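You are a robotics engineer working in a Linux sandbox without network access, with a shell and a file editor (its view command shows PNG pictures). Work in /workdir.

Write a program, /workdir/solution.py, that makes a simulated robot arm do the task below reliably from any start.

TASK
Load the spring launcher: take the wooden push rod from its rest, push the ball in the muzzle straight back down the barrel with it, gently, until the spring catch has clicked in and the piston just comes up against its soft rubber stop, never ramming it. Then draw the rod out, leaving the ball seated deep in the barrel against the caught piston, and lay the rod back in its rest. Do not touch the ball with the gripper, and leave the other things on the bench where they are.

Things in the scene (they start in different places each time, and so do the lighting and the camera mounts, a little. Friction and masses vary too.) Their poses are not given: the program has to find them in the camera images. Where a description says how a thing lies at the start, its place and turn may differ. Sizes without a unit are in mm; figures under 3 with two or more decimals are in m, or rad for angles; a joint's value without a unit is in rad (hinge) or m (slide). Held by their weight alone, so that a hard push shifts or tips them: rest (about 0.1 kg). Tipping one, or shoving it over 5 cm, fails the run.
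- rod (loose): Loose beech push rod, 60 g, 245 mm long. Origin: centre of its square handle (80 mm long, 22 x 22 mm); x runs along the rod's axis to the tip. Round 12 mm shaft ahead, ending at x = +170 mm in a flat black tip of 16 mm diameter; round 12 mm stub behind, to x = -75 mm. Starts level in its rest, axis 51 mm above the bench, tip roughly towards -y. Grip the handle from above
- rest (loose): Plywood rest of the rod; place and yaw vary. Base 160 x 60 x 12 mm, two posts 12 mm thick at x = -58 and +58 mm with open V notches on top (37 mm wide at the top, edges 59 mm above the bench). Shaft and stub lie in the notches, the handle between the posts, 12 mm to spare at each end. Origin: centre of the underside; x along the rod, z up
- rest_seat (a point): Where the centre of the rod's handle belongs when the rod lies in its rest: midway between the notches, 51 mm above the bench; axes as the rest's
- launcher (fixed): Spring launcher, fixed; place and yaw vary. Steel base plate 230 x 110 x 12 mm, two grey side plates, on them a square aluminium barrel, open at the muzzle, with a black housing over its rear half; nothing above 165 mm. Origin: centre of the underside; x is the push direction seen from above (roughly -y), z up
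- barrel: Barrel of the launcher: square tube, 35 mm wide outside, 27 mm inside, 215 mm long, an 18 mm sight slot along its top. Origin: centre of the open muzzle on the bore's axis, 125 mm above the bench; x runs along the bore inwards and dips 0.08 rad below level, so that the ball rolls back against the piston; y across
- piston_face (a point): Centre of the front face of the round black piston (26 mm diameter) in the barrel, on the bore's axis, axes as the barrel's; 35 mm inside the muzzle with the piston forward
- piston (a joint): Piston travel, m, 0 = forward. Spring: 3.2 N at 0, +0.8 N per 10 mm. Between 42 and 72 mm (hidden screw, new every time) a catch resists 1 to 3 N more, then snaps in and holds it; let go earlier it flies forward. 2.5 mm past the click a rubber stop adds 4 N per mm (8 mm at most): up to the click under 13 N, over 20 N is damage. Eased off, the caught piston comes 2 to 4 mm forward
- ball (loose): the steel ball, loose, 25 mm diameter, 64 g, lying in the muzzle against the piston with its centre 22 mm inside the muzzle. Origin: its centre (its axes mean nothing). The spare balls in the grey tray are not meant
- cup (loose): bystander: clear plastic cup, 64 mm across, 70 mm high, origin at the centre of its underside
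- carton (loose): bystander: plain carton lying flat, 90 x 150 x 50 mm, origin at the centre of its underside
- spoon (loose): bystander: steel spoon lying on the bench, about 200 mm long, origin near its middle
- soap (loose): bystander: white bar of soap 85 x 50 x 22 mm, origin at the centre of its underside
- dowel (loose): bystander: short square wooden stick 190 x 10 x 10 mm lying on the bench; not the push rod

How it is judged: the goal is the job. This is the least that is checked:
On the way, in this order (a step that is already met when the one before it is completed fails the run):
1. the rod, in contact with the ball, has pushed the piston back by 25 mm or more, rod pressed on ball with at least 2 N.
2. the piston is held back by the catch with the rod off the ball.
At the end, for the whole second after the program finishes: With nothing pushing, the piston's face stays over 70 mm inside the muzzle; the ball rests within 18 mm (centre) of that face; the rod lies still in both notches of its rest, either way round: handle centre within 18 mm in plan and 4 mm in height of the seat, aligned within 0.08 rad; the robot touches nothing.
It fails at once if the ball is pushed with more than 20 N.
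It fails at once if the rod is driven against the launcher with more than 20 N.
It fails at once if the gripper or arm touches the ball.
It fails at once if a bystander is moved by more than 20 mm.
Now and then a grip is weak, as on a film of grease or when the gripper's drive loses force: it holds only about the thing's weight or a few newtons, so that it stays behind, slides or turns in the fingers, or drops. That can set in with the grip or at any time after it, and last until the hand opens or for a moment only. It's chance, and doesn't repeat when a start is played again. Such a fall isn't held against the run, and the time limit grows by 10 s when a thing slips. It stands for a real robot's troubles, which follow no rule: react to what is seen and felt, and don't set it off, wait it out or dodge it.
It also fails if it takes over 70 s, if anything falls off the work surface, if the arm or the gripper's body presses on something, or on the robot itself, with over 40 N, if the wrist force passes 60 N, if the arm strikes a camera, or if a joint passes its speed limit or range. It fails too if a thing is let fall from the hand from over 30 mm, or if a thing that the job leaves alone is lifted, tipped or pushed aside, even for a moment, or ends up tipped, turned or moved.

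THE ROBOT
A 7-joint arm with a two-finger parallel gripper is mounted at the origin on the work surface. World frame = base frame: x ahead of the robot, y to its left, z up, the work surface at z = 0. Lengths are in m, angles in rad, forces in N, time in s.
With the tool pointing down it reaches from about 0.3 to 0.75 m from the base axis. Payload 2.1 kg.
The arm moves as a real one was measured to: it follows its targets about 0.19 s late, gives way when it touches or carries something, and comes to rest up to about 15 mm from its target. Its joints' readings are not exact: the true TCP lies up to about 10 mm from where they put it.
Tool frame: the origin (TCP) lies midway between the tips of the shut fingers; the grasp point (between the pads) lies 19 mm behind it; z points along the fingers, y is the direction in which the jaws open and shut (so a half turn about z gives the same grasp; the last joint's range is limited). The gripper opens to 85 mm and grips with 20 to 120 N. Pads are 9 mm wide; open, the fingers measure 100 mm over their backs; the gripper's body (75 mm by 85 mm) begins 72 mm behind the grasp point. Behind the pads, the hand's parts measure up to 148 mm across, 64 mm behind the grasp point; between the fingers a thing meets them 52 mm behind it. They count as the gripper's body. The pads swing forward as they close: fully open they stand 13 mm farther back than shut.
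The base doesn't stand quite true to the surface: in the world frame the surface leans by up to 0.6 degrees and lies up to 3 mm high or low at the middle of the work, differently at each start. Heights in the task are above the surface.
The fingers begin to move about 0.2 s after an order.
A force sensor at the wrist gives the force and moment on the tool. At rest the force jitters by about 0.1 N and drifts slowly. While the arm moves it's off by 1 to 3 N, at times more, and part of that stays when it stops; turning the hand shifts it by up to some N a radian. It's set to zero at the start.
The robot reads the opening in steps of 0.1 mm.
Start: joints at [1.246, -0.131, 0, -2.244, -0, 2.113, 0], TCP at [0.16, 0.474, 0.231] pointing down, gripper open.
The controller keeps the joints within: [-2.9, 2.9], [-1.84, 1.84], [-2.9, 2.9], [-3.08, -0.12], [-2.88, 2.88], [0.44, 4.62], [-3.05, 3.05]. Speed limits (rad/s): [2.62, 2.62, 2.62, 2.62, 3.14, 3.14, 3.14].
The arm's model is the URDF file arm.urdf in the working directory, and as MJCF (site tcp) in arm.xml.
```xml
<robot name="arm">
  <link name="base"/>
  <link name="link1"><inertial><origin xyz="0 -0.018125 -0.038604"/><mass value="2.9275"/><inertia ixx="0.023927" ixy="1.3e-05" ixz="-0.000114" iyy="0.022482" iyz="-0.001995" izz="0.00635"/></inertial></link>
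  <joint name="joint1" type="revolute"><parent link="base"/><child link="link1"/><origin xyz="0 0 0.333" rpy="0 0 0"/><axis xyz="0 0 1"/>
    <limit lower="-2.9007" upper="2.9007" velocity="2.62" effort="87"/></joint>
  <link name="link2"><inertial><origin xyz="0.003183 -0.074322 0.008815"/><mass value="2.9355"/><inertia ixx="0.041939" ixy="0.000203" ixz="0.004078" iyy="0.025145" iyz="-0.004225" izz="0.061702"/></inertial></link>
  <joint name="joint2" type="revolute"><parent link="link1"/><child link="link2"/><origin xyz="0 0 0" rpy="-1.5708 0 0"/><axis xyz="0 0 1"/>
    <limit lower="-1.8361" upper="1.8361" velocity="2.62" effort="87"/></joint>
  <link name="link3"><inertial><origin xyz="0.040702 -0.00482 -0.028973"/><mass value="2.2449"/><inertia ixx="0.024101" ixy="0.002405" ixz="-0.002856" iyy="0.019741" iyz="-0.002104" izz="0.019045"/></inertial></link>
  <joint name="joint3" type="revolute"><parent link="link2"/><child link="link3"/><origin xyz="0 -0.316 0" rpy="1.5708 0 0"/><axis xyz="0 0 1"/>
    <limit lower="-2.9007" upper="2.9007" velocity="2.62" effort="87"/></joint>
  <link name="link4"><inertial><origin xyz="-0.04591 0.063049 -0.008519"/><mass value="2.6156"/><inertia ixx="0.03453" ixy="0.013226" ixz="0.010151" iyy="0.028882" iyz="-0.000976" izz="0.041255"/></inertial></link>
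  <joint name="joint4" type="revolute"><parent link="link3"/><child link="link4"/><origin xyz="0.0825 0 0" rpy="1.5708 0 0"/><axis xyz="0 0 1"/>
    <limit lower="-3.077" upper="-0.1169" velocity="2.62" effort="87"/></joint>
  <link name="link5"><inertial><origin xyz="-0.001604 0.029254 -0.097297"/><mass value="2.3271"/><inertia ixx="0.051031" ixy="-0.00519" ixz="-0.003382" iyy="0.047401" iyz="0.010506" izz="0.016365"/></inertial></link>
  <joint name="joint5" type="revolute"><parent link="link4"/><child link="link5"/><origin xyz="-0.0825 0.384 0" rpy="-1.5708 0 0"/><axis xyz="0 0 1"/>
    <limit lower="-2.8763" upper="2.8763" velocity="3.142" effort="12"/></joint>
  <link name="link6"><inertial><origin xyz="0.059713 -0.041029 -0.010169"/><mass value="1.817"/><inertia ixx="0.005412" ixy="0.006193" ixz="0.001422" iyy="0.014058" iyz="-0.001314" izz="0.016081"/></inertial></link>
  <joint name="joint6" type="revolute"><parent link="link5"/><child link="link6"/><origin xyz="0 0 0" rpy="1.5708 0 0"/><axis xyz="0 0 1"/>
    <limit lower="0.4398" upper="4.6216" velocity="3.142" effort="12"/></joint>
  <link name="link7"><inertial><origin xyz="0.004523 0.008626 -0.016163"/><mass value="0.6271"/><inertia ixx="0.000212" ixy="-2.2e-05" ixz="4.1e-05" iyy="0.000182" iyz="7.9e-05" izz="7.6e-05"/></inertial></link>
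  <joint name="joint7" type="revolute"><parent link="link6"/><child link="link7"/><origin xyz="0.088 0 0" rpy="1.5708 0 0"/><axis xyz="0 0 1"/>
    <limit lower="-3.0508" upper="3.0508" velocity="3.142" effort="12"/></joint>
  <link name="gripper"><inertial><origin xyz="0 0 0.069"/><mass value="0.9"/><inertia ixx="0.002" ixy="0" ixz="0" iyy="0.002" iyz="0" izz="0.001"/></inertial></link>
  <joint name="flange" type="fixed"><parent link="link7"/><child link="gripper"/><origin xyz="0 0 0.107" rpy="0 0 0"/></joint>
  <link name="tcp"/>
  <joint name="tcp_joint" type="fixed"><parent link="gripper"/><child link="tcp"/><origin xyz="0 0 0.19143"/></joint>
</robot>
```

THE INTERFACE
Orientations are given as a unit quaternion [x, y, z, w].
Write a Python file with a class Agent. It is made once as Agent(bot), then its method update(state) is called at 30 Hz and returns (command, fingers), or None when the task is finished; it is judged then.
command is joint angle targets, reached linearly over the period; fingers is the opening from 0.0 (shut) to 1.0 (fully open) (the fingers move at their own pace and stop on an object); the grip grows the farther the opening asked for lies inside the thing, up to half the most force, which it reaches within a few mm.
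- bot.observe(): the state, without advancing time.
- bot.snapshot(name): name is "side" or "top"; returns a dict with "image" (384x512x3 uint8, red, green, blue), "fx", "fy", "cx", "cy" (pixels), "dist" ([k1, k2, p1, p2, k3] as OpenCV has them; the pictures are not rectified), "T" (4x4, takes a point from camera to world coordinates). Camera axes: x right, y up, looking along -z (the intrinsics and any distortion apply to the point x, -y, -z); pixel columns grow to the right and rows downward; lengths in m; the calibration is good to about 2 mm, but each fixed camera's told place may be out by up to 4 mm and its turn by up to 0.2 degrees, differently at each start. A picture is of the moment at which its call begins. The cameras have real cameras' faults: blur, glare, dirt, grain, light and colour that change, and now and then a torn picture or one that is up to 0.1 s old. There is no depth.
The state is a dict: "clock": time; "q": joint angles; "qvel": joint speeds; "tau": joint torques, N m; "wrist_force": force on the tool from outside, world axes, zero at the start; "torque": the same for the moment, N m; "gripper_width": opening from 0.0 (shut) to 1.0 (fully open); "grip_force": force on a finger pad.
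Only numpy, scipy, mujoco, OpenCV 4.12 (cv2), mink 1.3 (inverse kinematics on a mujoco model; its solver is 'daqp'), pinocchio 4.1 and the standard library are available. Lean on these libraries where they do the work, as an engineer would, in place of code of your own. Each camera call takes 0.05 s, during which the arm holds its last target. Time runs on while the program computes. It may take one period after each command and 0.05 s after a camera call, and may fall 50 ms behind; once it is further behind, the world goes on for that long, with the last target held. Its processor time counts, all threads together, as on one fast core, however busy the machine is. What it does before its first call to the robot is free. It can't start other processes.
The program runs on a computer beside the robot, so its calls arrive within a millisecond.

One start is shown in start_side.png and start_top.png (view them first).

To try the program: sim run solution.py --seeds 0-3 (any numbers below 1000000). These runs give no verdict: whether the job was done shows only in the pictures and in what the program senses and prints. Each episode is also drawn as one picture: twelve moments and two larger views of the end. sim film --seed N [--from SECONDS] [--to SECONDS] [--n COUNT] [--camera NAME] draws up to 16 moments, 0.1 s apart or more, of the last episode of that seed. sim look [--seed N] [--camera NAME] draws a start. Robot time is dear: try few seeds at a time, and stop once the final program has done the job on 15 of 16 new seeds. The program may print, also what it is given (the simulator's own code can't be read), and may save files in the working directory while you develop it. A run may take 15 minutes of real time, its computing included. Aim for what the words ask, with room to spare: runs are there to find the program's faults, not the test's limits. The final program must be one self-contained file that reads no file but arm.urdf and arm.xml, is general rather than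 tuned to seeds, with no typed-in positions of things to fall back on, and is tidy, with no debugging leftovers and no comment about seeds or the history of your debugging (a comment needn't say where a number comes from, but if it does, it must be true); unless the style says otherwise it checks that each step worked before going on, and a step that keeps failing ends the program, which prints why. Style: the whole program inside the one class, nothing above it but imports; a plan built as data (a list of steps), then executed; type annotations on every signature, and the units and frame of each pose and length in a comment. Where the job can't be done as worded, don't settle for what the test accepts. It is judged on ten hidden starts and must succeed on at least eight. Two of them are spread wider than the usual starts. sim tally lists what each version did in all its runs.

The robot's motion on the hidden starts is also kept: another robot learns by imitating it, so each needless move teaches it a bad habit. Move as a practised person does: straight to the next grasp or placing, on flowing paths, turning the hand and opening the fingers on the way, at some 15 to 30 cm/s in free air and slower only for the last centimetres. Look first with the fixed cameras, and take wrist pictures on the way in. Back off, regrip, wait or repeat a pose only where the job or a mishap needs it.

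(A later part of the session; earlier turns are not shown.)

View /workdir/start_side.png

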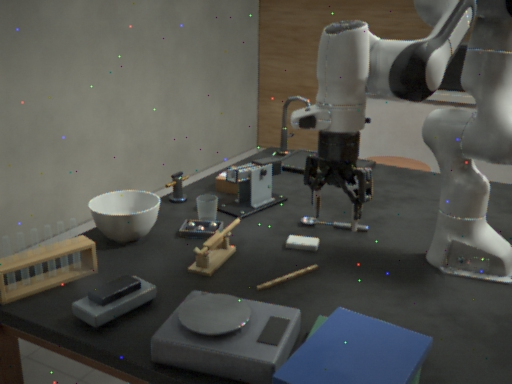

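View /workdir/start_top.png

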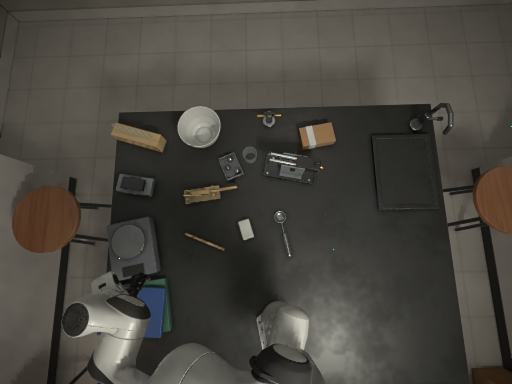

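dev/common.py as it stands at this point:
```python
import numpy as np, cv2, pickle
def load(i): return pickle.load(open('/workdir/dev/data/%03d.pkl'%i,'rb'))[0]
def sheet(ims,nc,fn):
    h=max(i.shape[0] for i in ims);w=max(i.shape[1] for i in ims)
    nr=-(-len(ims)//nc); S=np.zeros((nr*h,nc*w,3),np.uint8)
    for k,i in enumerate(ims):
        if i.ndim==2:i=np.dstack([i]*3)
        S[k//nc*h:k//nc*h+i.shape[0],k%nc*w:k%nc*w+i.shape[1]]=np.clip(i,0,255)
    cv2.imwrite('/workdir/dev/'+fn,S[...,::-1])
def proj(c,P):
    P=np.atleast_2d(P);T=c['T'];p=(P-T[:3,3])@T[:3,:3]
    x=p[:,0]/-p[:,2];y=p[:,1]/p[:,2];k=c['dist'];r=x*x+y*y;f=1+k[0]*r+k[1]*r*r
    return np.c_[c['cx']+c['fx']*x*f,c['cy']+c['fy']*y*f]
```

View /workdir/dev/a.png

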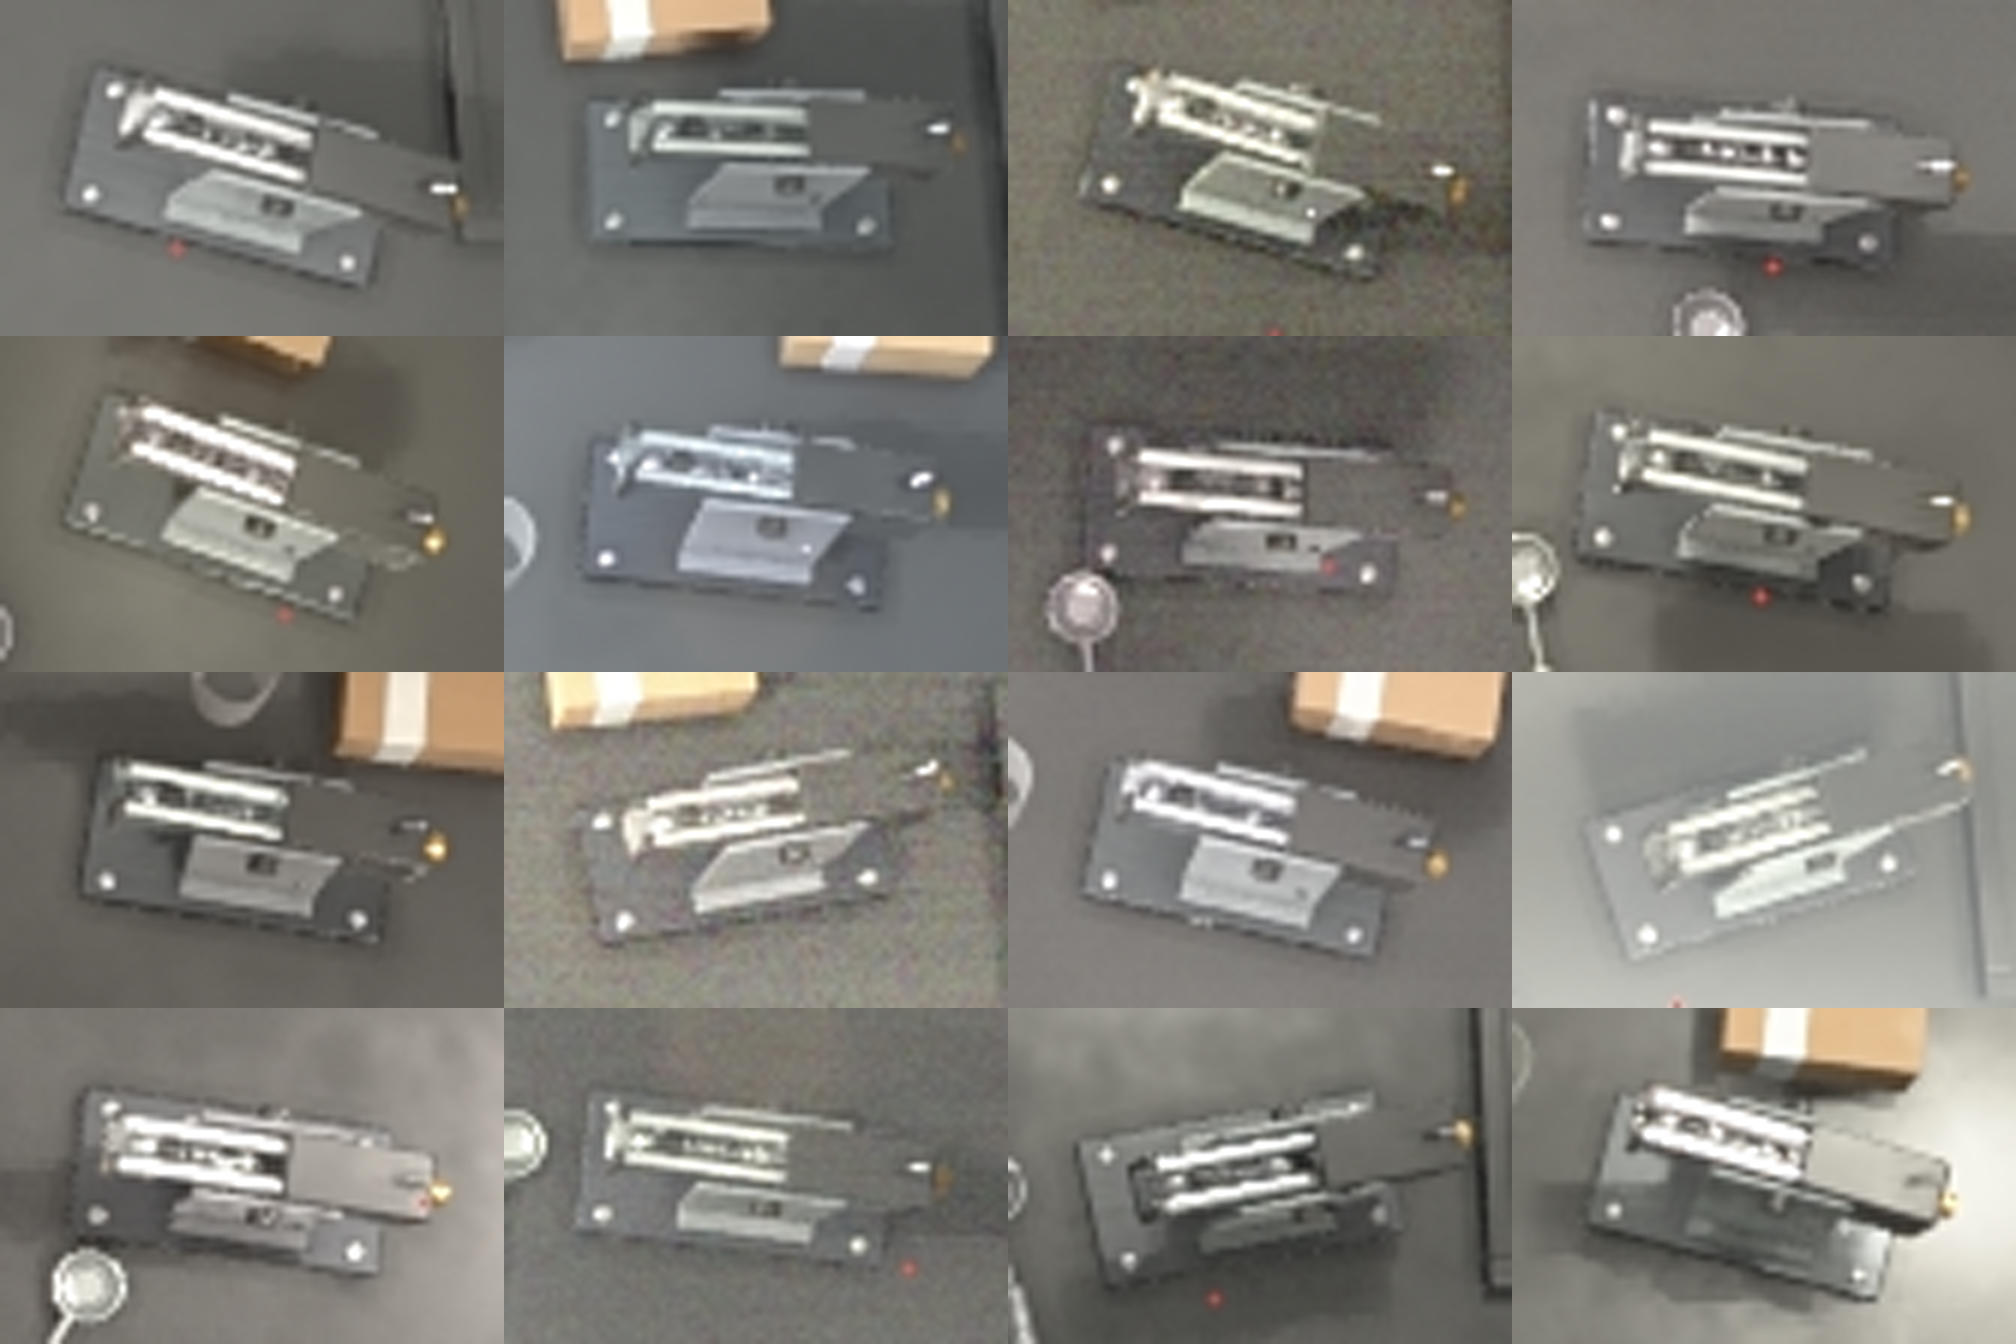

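```bash
cd /workdir/dev; cat > v2.py <<'E'
from common import *
L={1:(808-512,178),2:(1312-1024,182),4:(282,572-384),5:(770-512,574-384),8:(260,968-768),9:(792-512,948-768),10:(1280-1024,960-768),15:(1805-1536,1340-1152)}
ims=[]
for i in L:
    f=load(i); a=np.mean([x['image'] for x in f['side']],0)
    u,v=L[i]; c=a[v-34:v+34,u-36:u+36]; c=(c/np.percentile(c,99.5)).clip(0,1)**.8*255
    ims.append(cv2.resize(c,None,fx=7,fy=7,interpolation=cv2.INTER_CUBIC))
sheet(ims,4,'a.png')
L=[(194,231),(728-512,216),(1228-1024,211),(1758-1536,196),(190,577-384),(695-512,610-384),(1262-1024,581-384),(1772-1536,583-384),(224,983-768),(710-512,996-768),(1208-1024,978-768),(1728-1536,961-768),(211,1381-1152),(722-512,1357-1152),(1225-1024,1338-1152),(1738-1536,1322-1152)]
ims=[]
for i in range(16):
    f=load(i); a=np.mean([x['image'] for x in f['top']],0)
    u,v=L[i]; c=a[v-22:v+22,u-42:u+42]; c=(c/np.percentile(c,99.5)).clip(0,1)**.8*255
    ims.append(cv2.resize(c,None,fx=6,fy=6,interpolation=cv2.INTER_CUBIC))
sheet(ims,4,'b.png')
E
python v2.py; cd ..; sim look --seed 5 --camera side; python -c "
import cv2,glob
for f in glob.glob('pics/*'): print(f,cv2.imread(f).shape)"
```

View /workdir/dev/a.png

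View /workdir/dev/b.png

```text
picture: /workdir/pics/look_1.png
pics/film_1_0.png (1125, 1200, 3)
pics/film_2_1.png (1125, 1200, 3)
pics/film_16_15.png (1125, 1200, 3)
pics/film_3_2.png (1125, 1200, 3)
pics/film_9_8.png (1125, 1200, 3)
pics/film_4_3.png (1125, 1200, 3)
pics/film_6_5.png (1125, 1200, 3)
pics/film_7_6.png (1125, 1200, 3)
pics/film_10_9.png (1125, 1200, 3)
pics/film_5_4.png (1125, 1200, 3)
pics/film_15_14.png (1125, 1200, 3)
pics/film_13_12.png (1125, 1200, 3)
pics/film_12_11.png (1125, 1200, 3)
pics/look_1.png (384, 512, 3)
pics/film_14_13.png (1125, 1200, 3)
pics/film_8_7.png (1125, 1200, 3)
pics/film_11_10.png (1125, 1200, 3)
```

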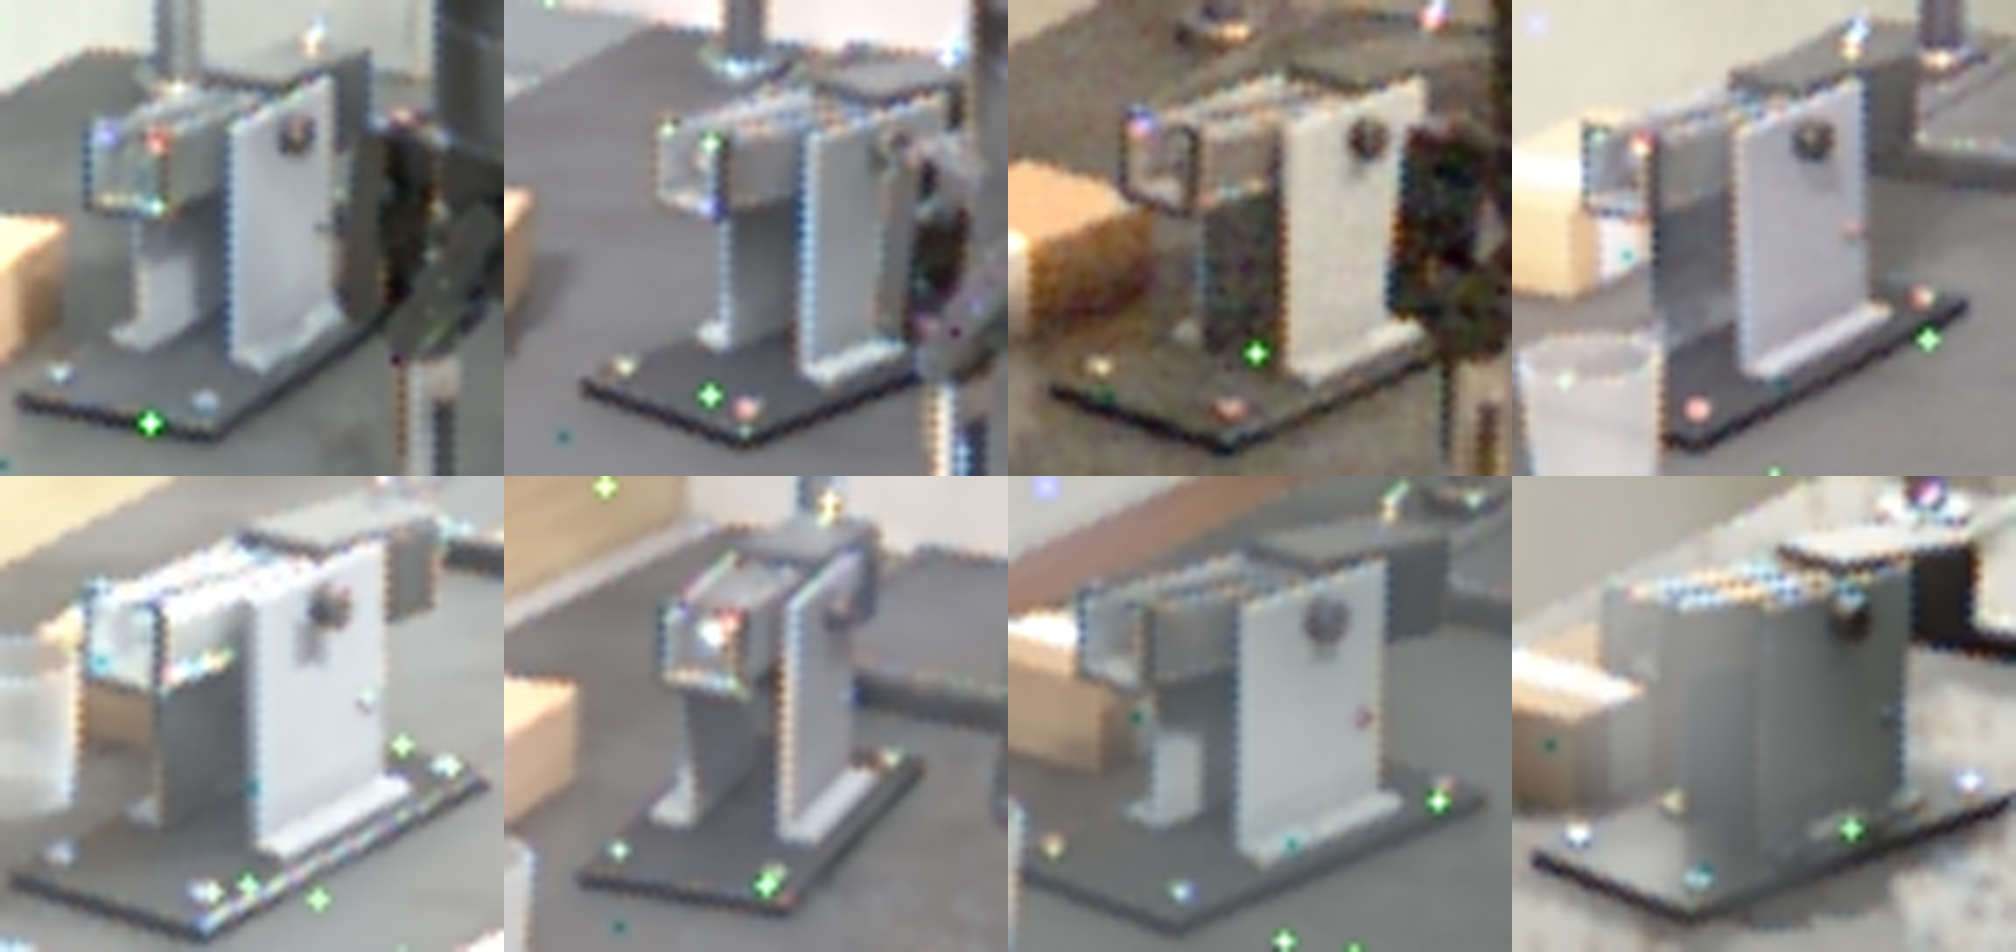

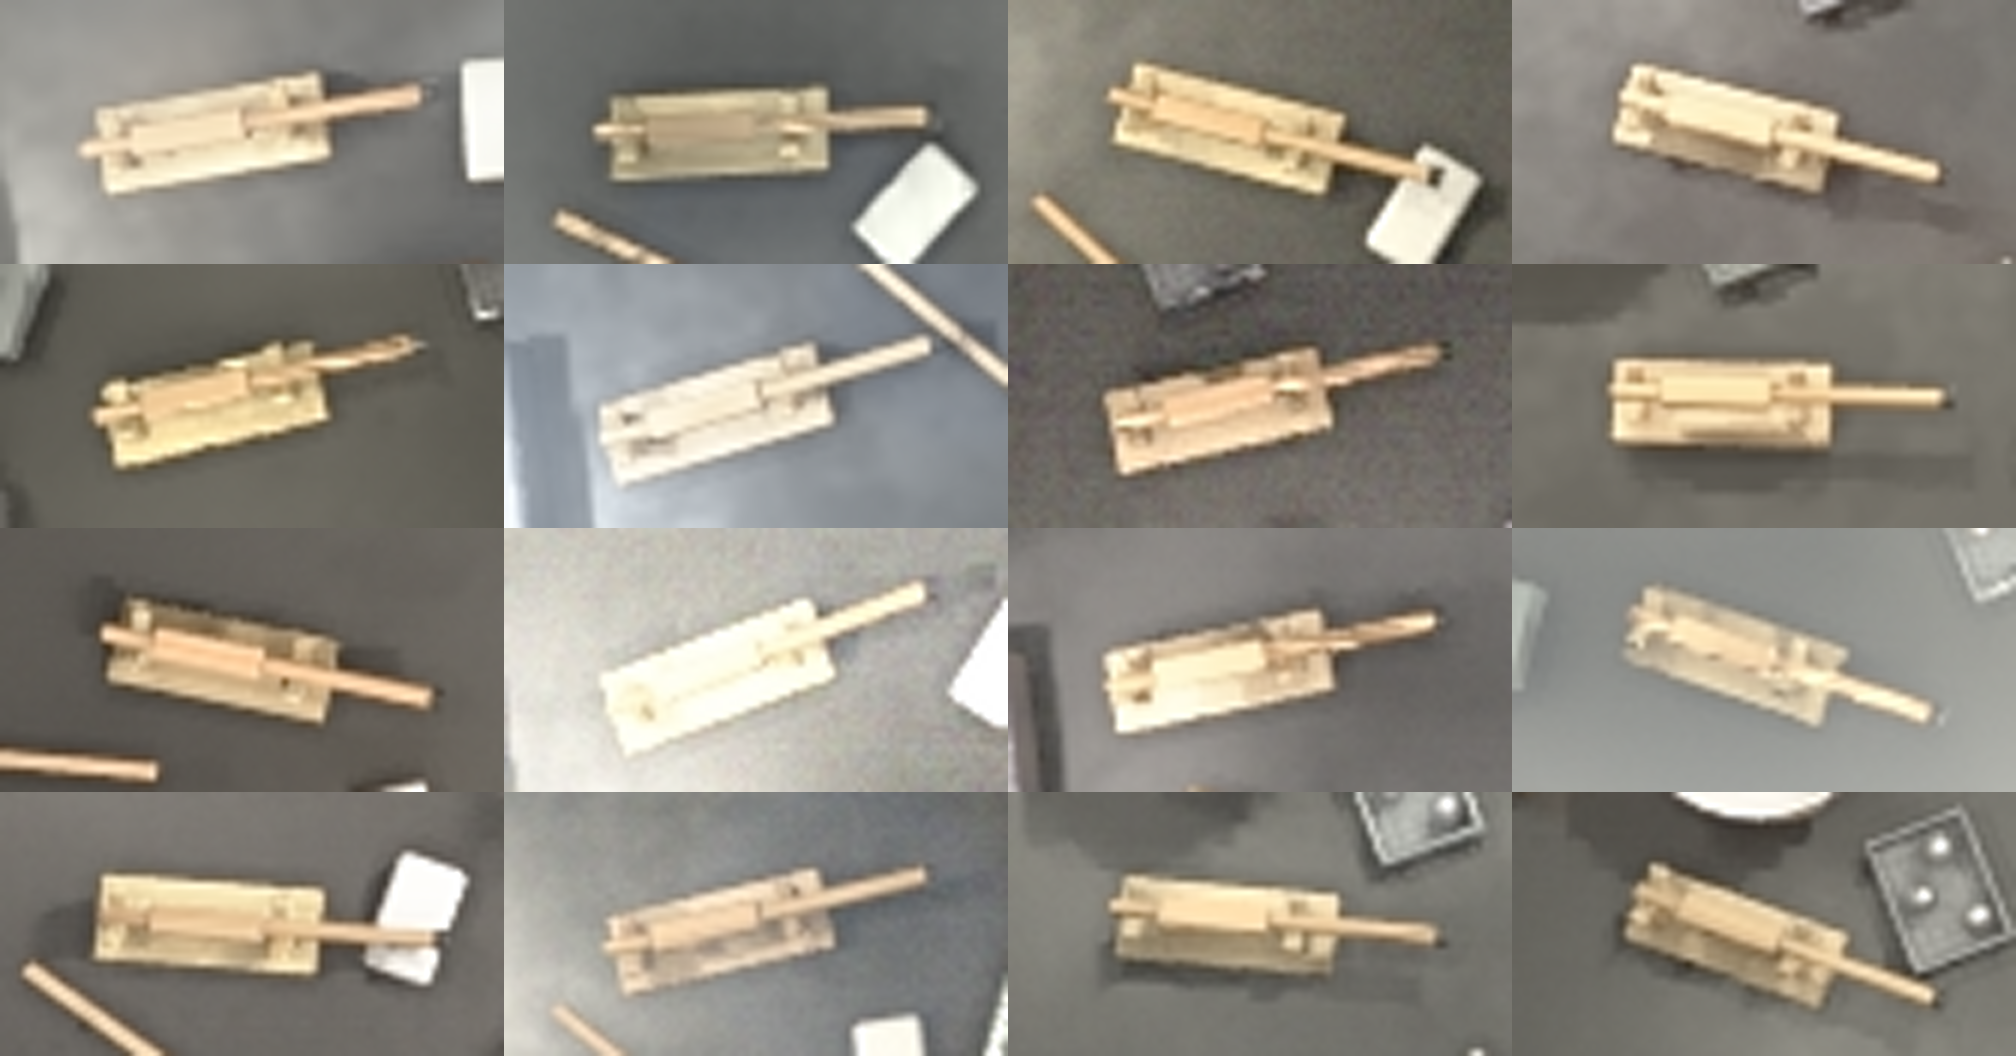

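```bash
cd /workdir/dev; cat > v3.py <<'E'
from common import *
from scipy.spatial.transform import Rotation as Rot
def rect(c,img,org,yaw,z,xs,ys):
    X,Y=np.meshgrid(xs,ys); ca,sa=np.cos(yaw),np.sin(yaw)
    P=np.c_[org[0]+ca*X.ravel()-sa*Y.ravel(),org[1]+sa*X.ravel()+ca*Y.ravel(),np.full(X.size,z)]
    uv=proj(c,P).astype(np.float32).reshape(*X.shape,2)
    return cv2.remap(img,uv,None,cv2.INTER_CUBIC)
def back(c,u,v,z):
    d=c['T'][:3,:3]@np.array([(u-c['cx'])/c['fx'],-(v-c['cy'])/c['fy'],-1]);o=c['T'][:3,3]
    return o+d*(z-o[2])/d[2]
L=[(338,201),(840-512,178),(1347-1024,186),(1860-1536,198),(320,580-384),(818-512,541-384),(1338-1024,588-384),(1862-1536,583-384),(283,942-768),(838-512,934-768),(1318-1024,927-768),(1876-1536,955-768),(297,1362-1152),(812-512,1351-1152),(1357-1024,1346-1152),(1846-1536,1316-1152)]
# near screws clicked on the sheet
S=[(90,193,347,262),(612,221,866,226),(1109,185,1354,252),(1609,221,1868,243),(91,511,335,594),(607,558,856,585),(1108,553,1368,574),(1602,537,1862,582),(106,880,358,918),(624,920,868,877),(1108,879,1353,934),(1648,934,1889,863),(98,1214,355,1251),(601,1213,858,1244),(1129,1260,1379,1213),(1613,1210,1858,1275)]
out=[]
for i in range(16):
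    f=load(i);c=f['top'][0];u,v=L[i];s=np.array(S[i],float).reshape(2,2)-[i%4*504,i//4*336]
    s=(s+.5)/6-.5+[u-42,v-28]
    a,b=[back(c,*p,0.014) for p in s];d=b-a;yaw=np.arctan2(d[1],d[0])
    o=(a+b)/2+0.04*np.array([-np.sin(yaw),np.cos(yaw),0])
    print(i,np.linalg.norm(d).round(4),o.round(3),round(yaw+np.pi/2,3)); out.append((o[0],o[1],yaw))
np.save('l0.npy',out)
xs=np.arange(-.15,.17,.0005);ys=np.arange(.08,-.08,-.0005)
ims=[]
for z in (0.012,0.138):
    acc=0
    for i in range(16):
        f=load(i);a=np.mean([x['image'] for x in f['top']],0).astype(np.float32)
        r=rect(f['top'][0],a,out[i],out[i][2],z,xs,ys);acc=acc+(r-r.mean())/r.std()
    im=cv2.resize((acc/16*50+90).clip(0,255),None,fx=2,fy=2).astype(np.uint8)
    for x in range(-140,170,20): cv2.line(im,((x+150)*4,0),((x+150)*4,12),(255,0,0));cv2.putText(im,str(x),((x+150)*4-10,25),0,.4,(255,255,0))
    for y in range(-60,80,20): cv2.line(im,(0,(80-y)*4),(12,(80-y)*4),(255,0,0));cv2.putText(im,str(y),(14,(80-y)*4),0,.4,(255,255,0))
    ims.append(im)
sheet(ims,1,'a.png')
E
python v3.py
```

View /workdir/dev/a.png

```text
0 0.1908 [ 0.503 -0.282  0.014] -0.273
1 0.1907 [ 0.604 -0.24   0.014] -0.041
2 0.1902 [ 0.585 -0.23   0.014] -0.254
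3 0.1907 [ 0.499 -0.197  0.014] -0.063
4 0.1911 [ 0.561 -0.192  0.014] -0.237
5 0.1889 [ 0.686 -0.151  0.014] -0.124
6 0.191 [ 0.498 -0.183  0.014] -0.069
7 0.1903 [ 0.521 -0.204  0.014] -0.149
8 0.1909 [ 0.627 -0.057  0.014] -0.123
9 0.1903 [ 0.664 -0.24   0.014] 0.152
10 0.1905 [ 0.669 -0.099  0.014] -0.199
11 0.1904 [ 0.56  -0.285  0.014] 0.278
12 0.1901 [ 0.466 -0.105  0.014] -0.136
13 0.1914 [ 0.508 -0.107  0.014] -0.131
14 0.1906 [ 0.518 -0.267  0.014] 0.207
15 0.1902 [ 0.653 -0.145  0.014] -0.255
```

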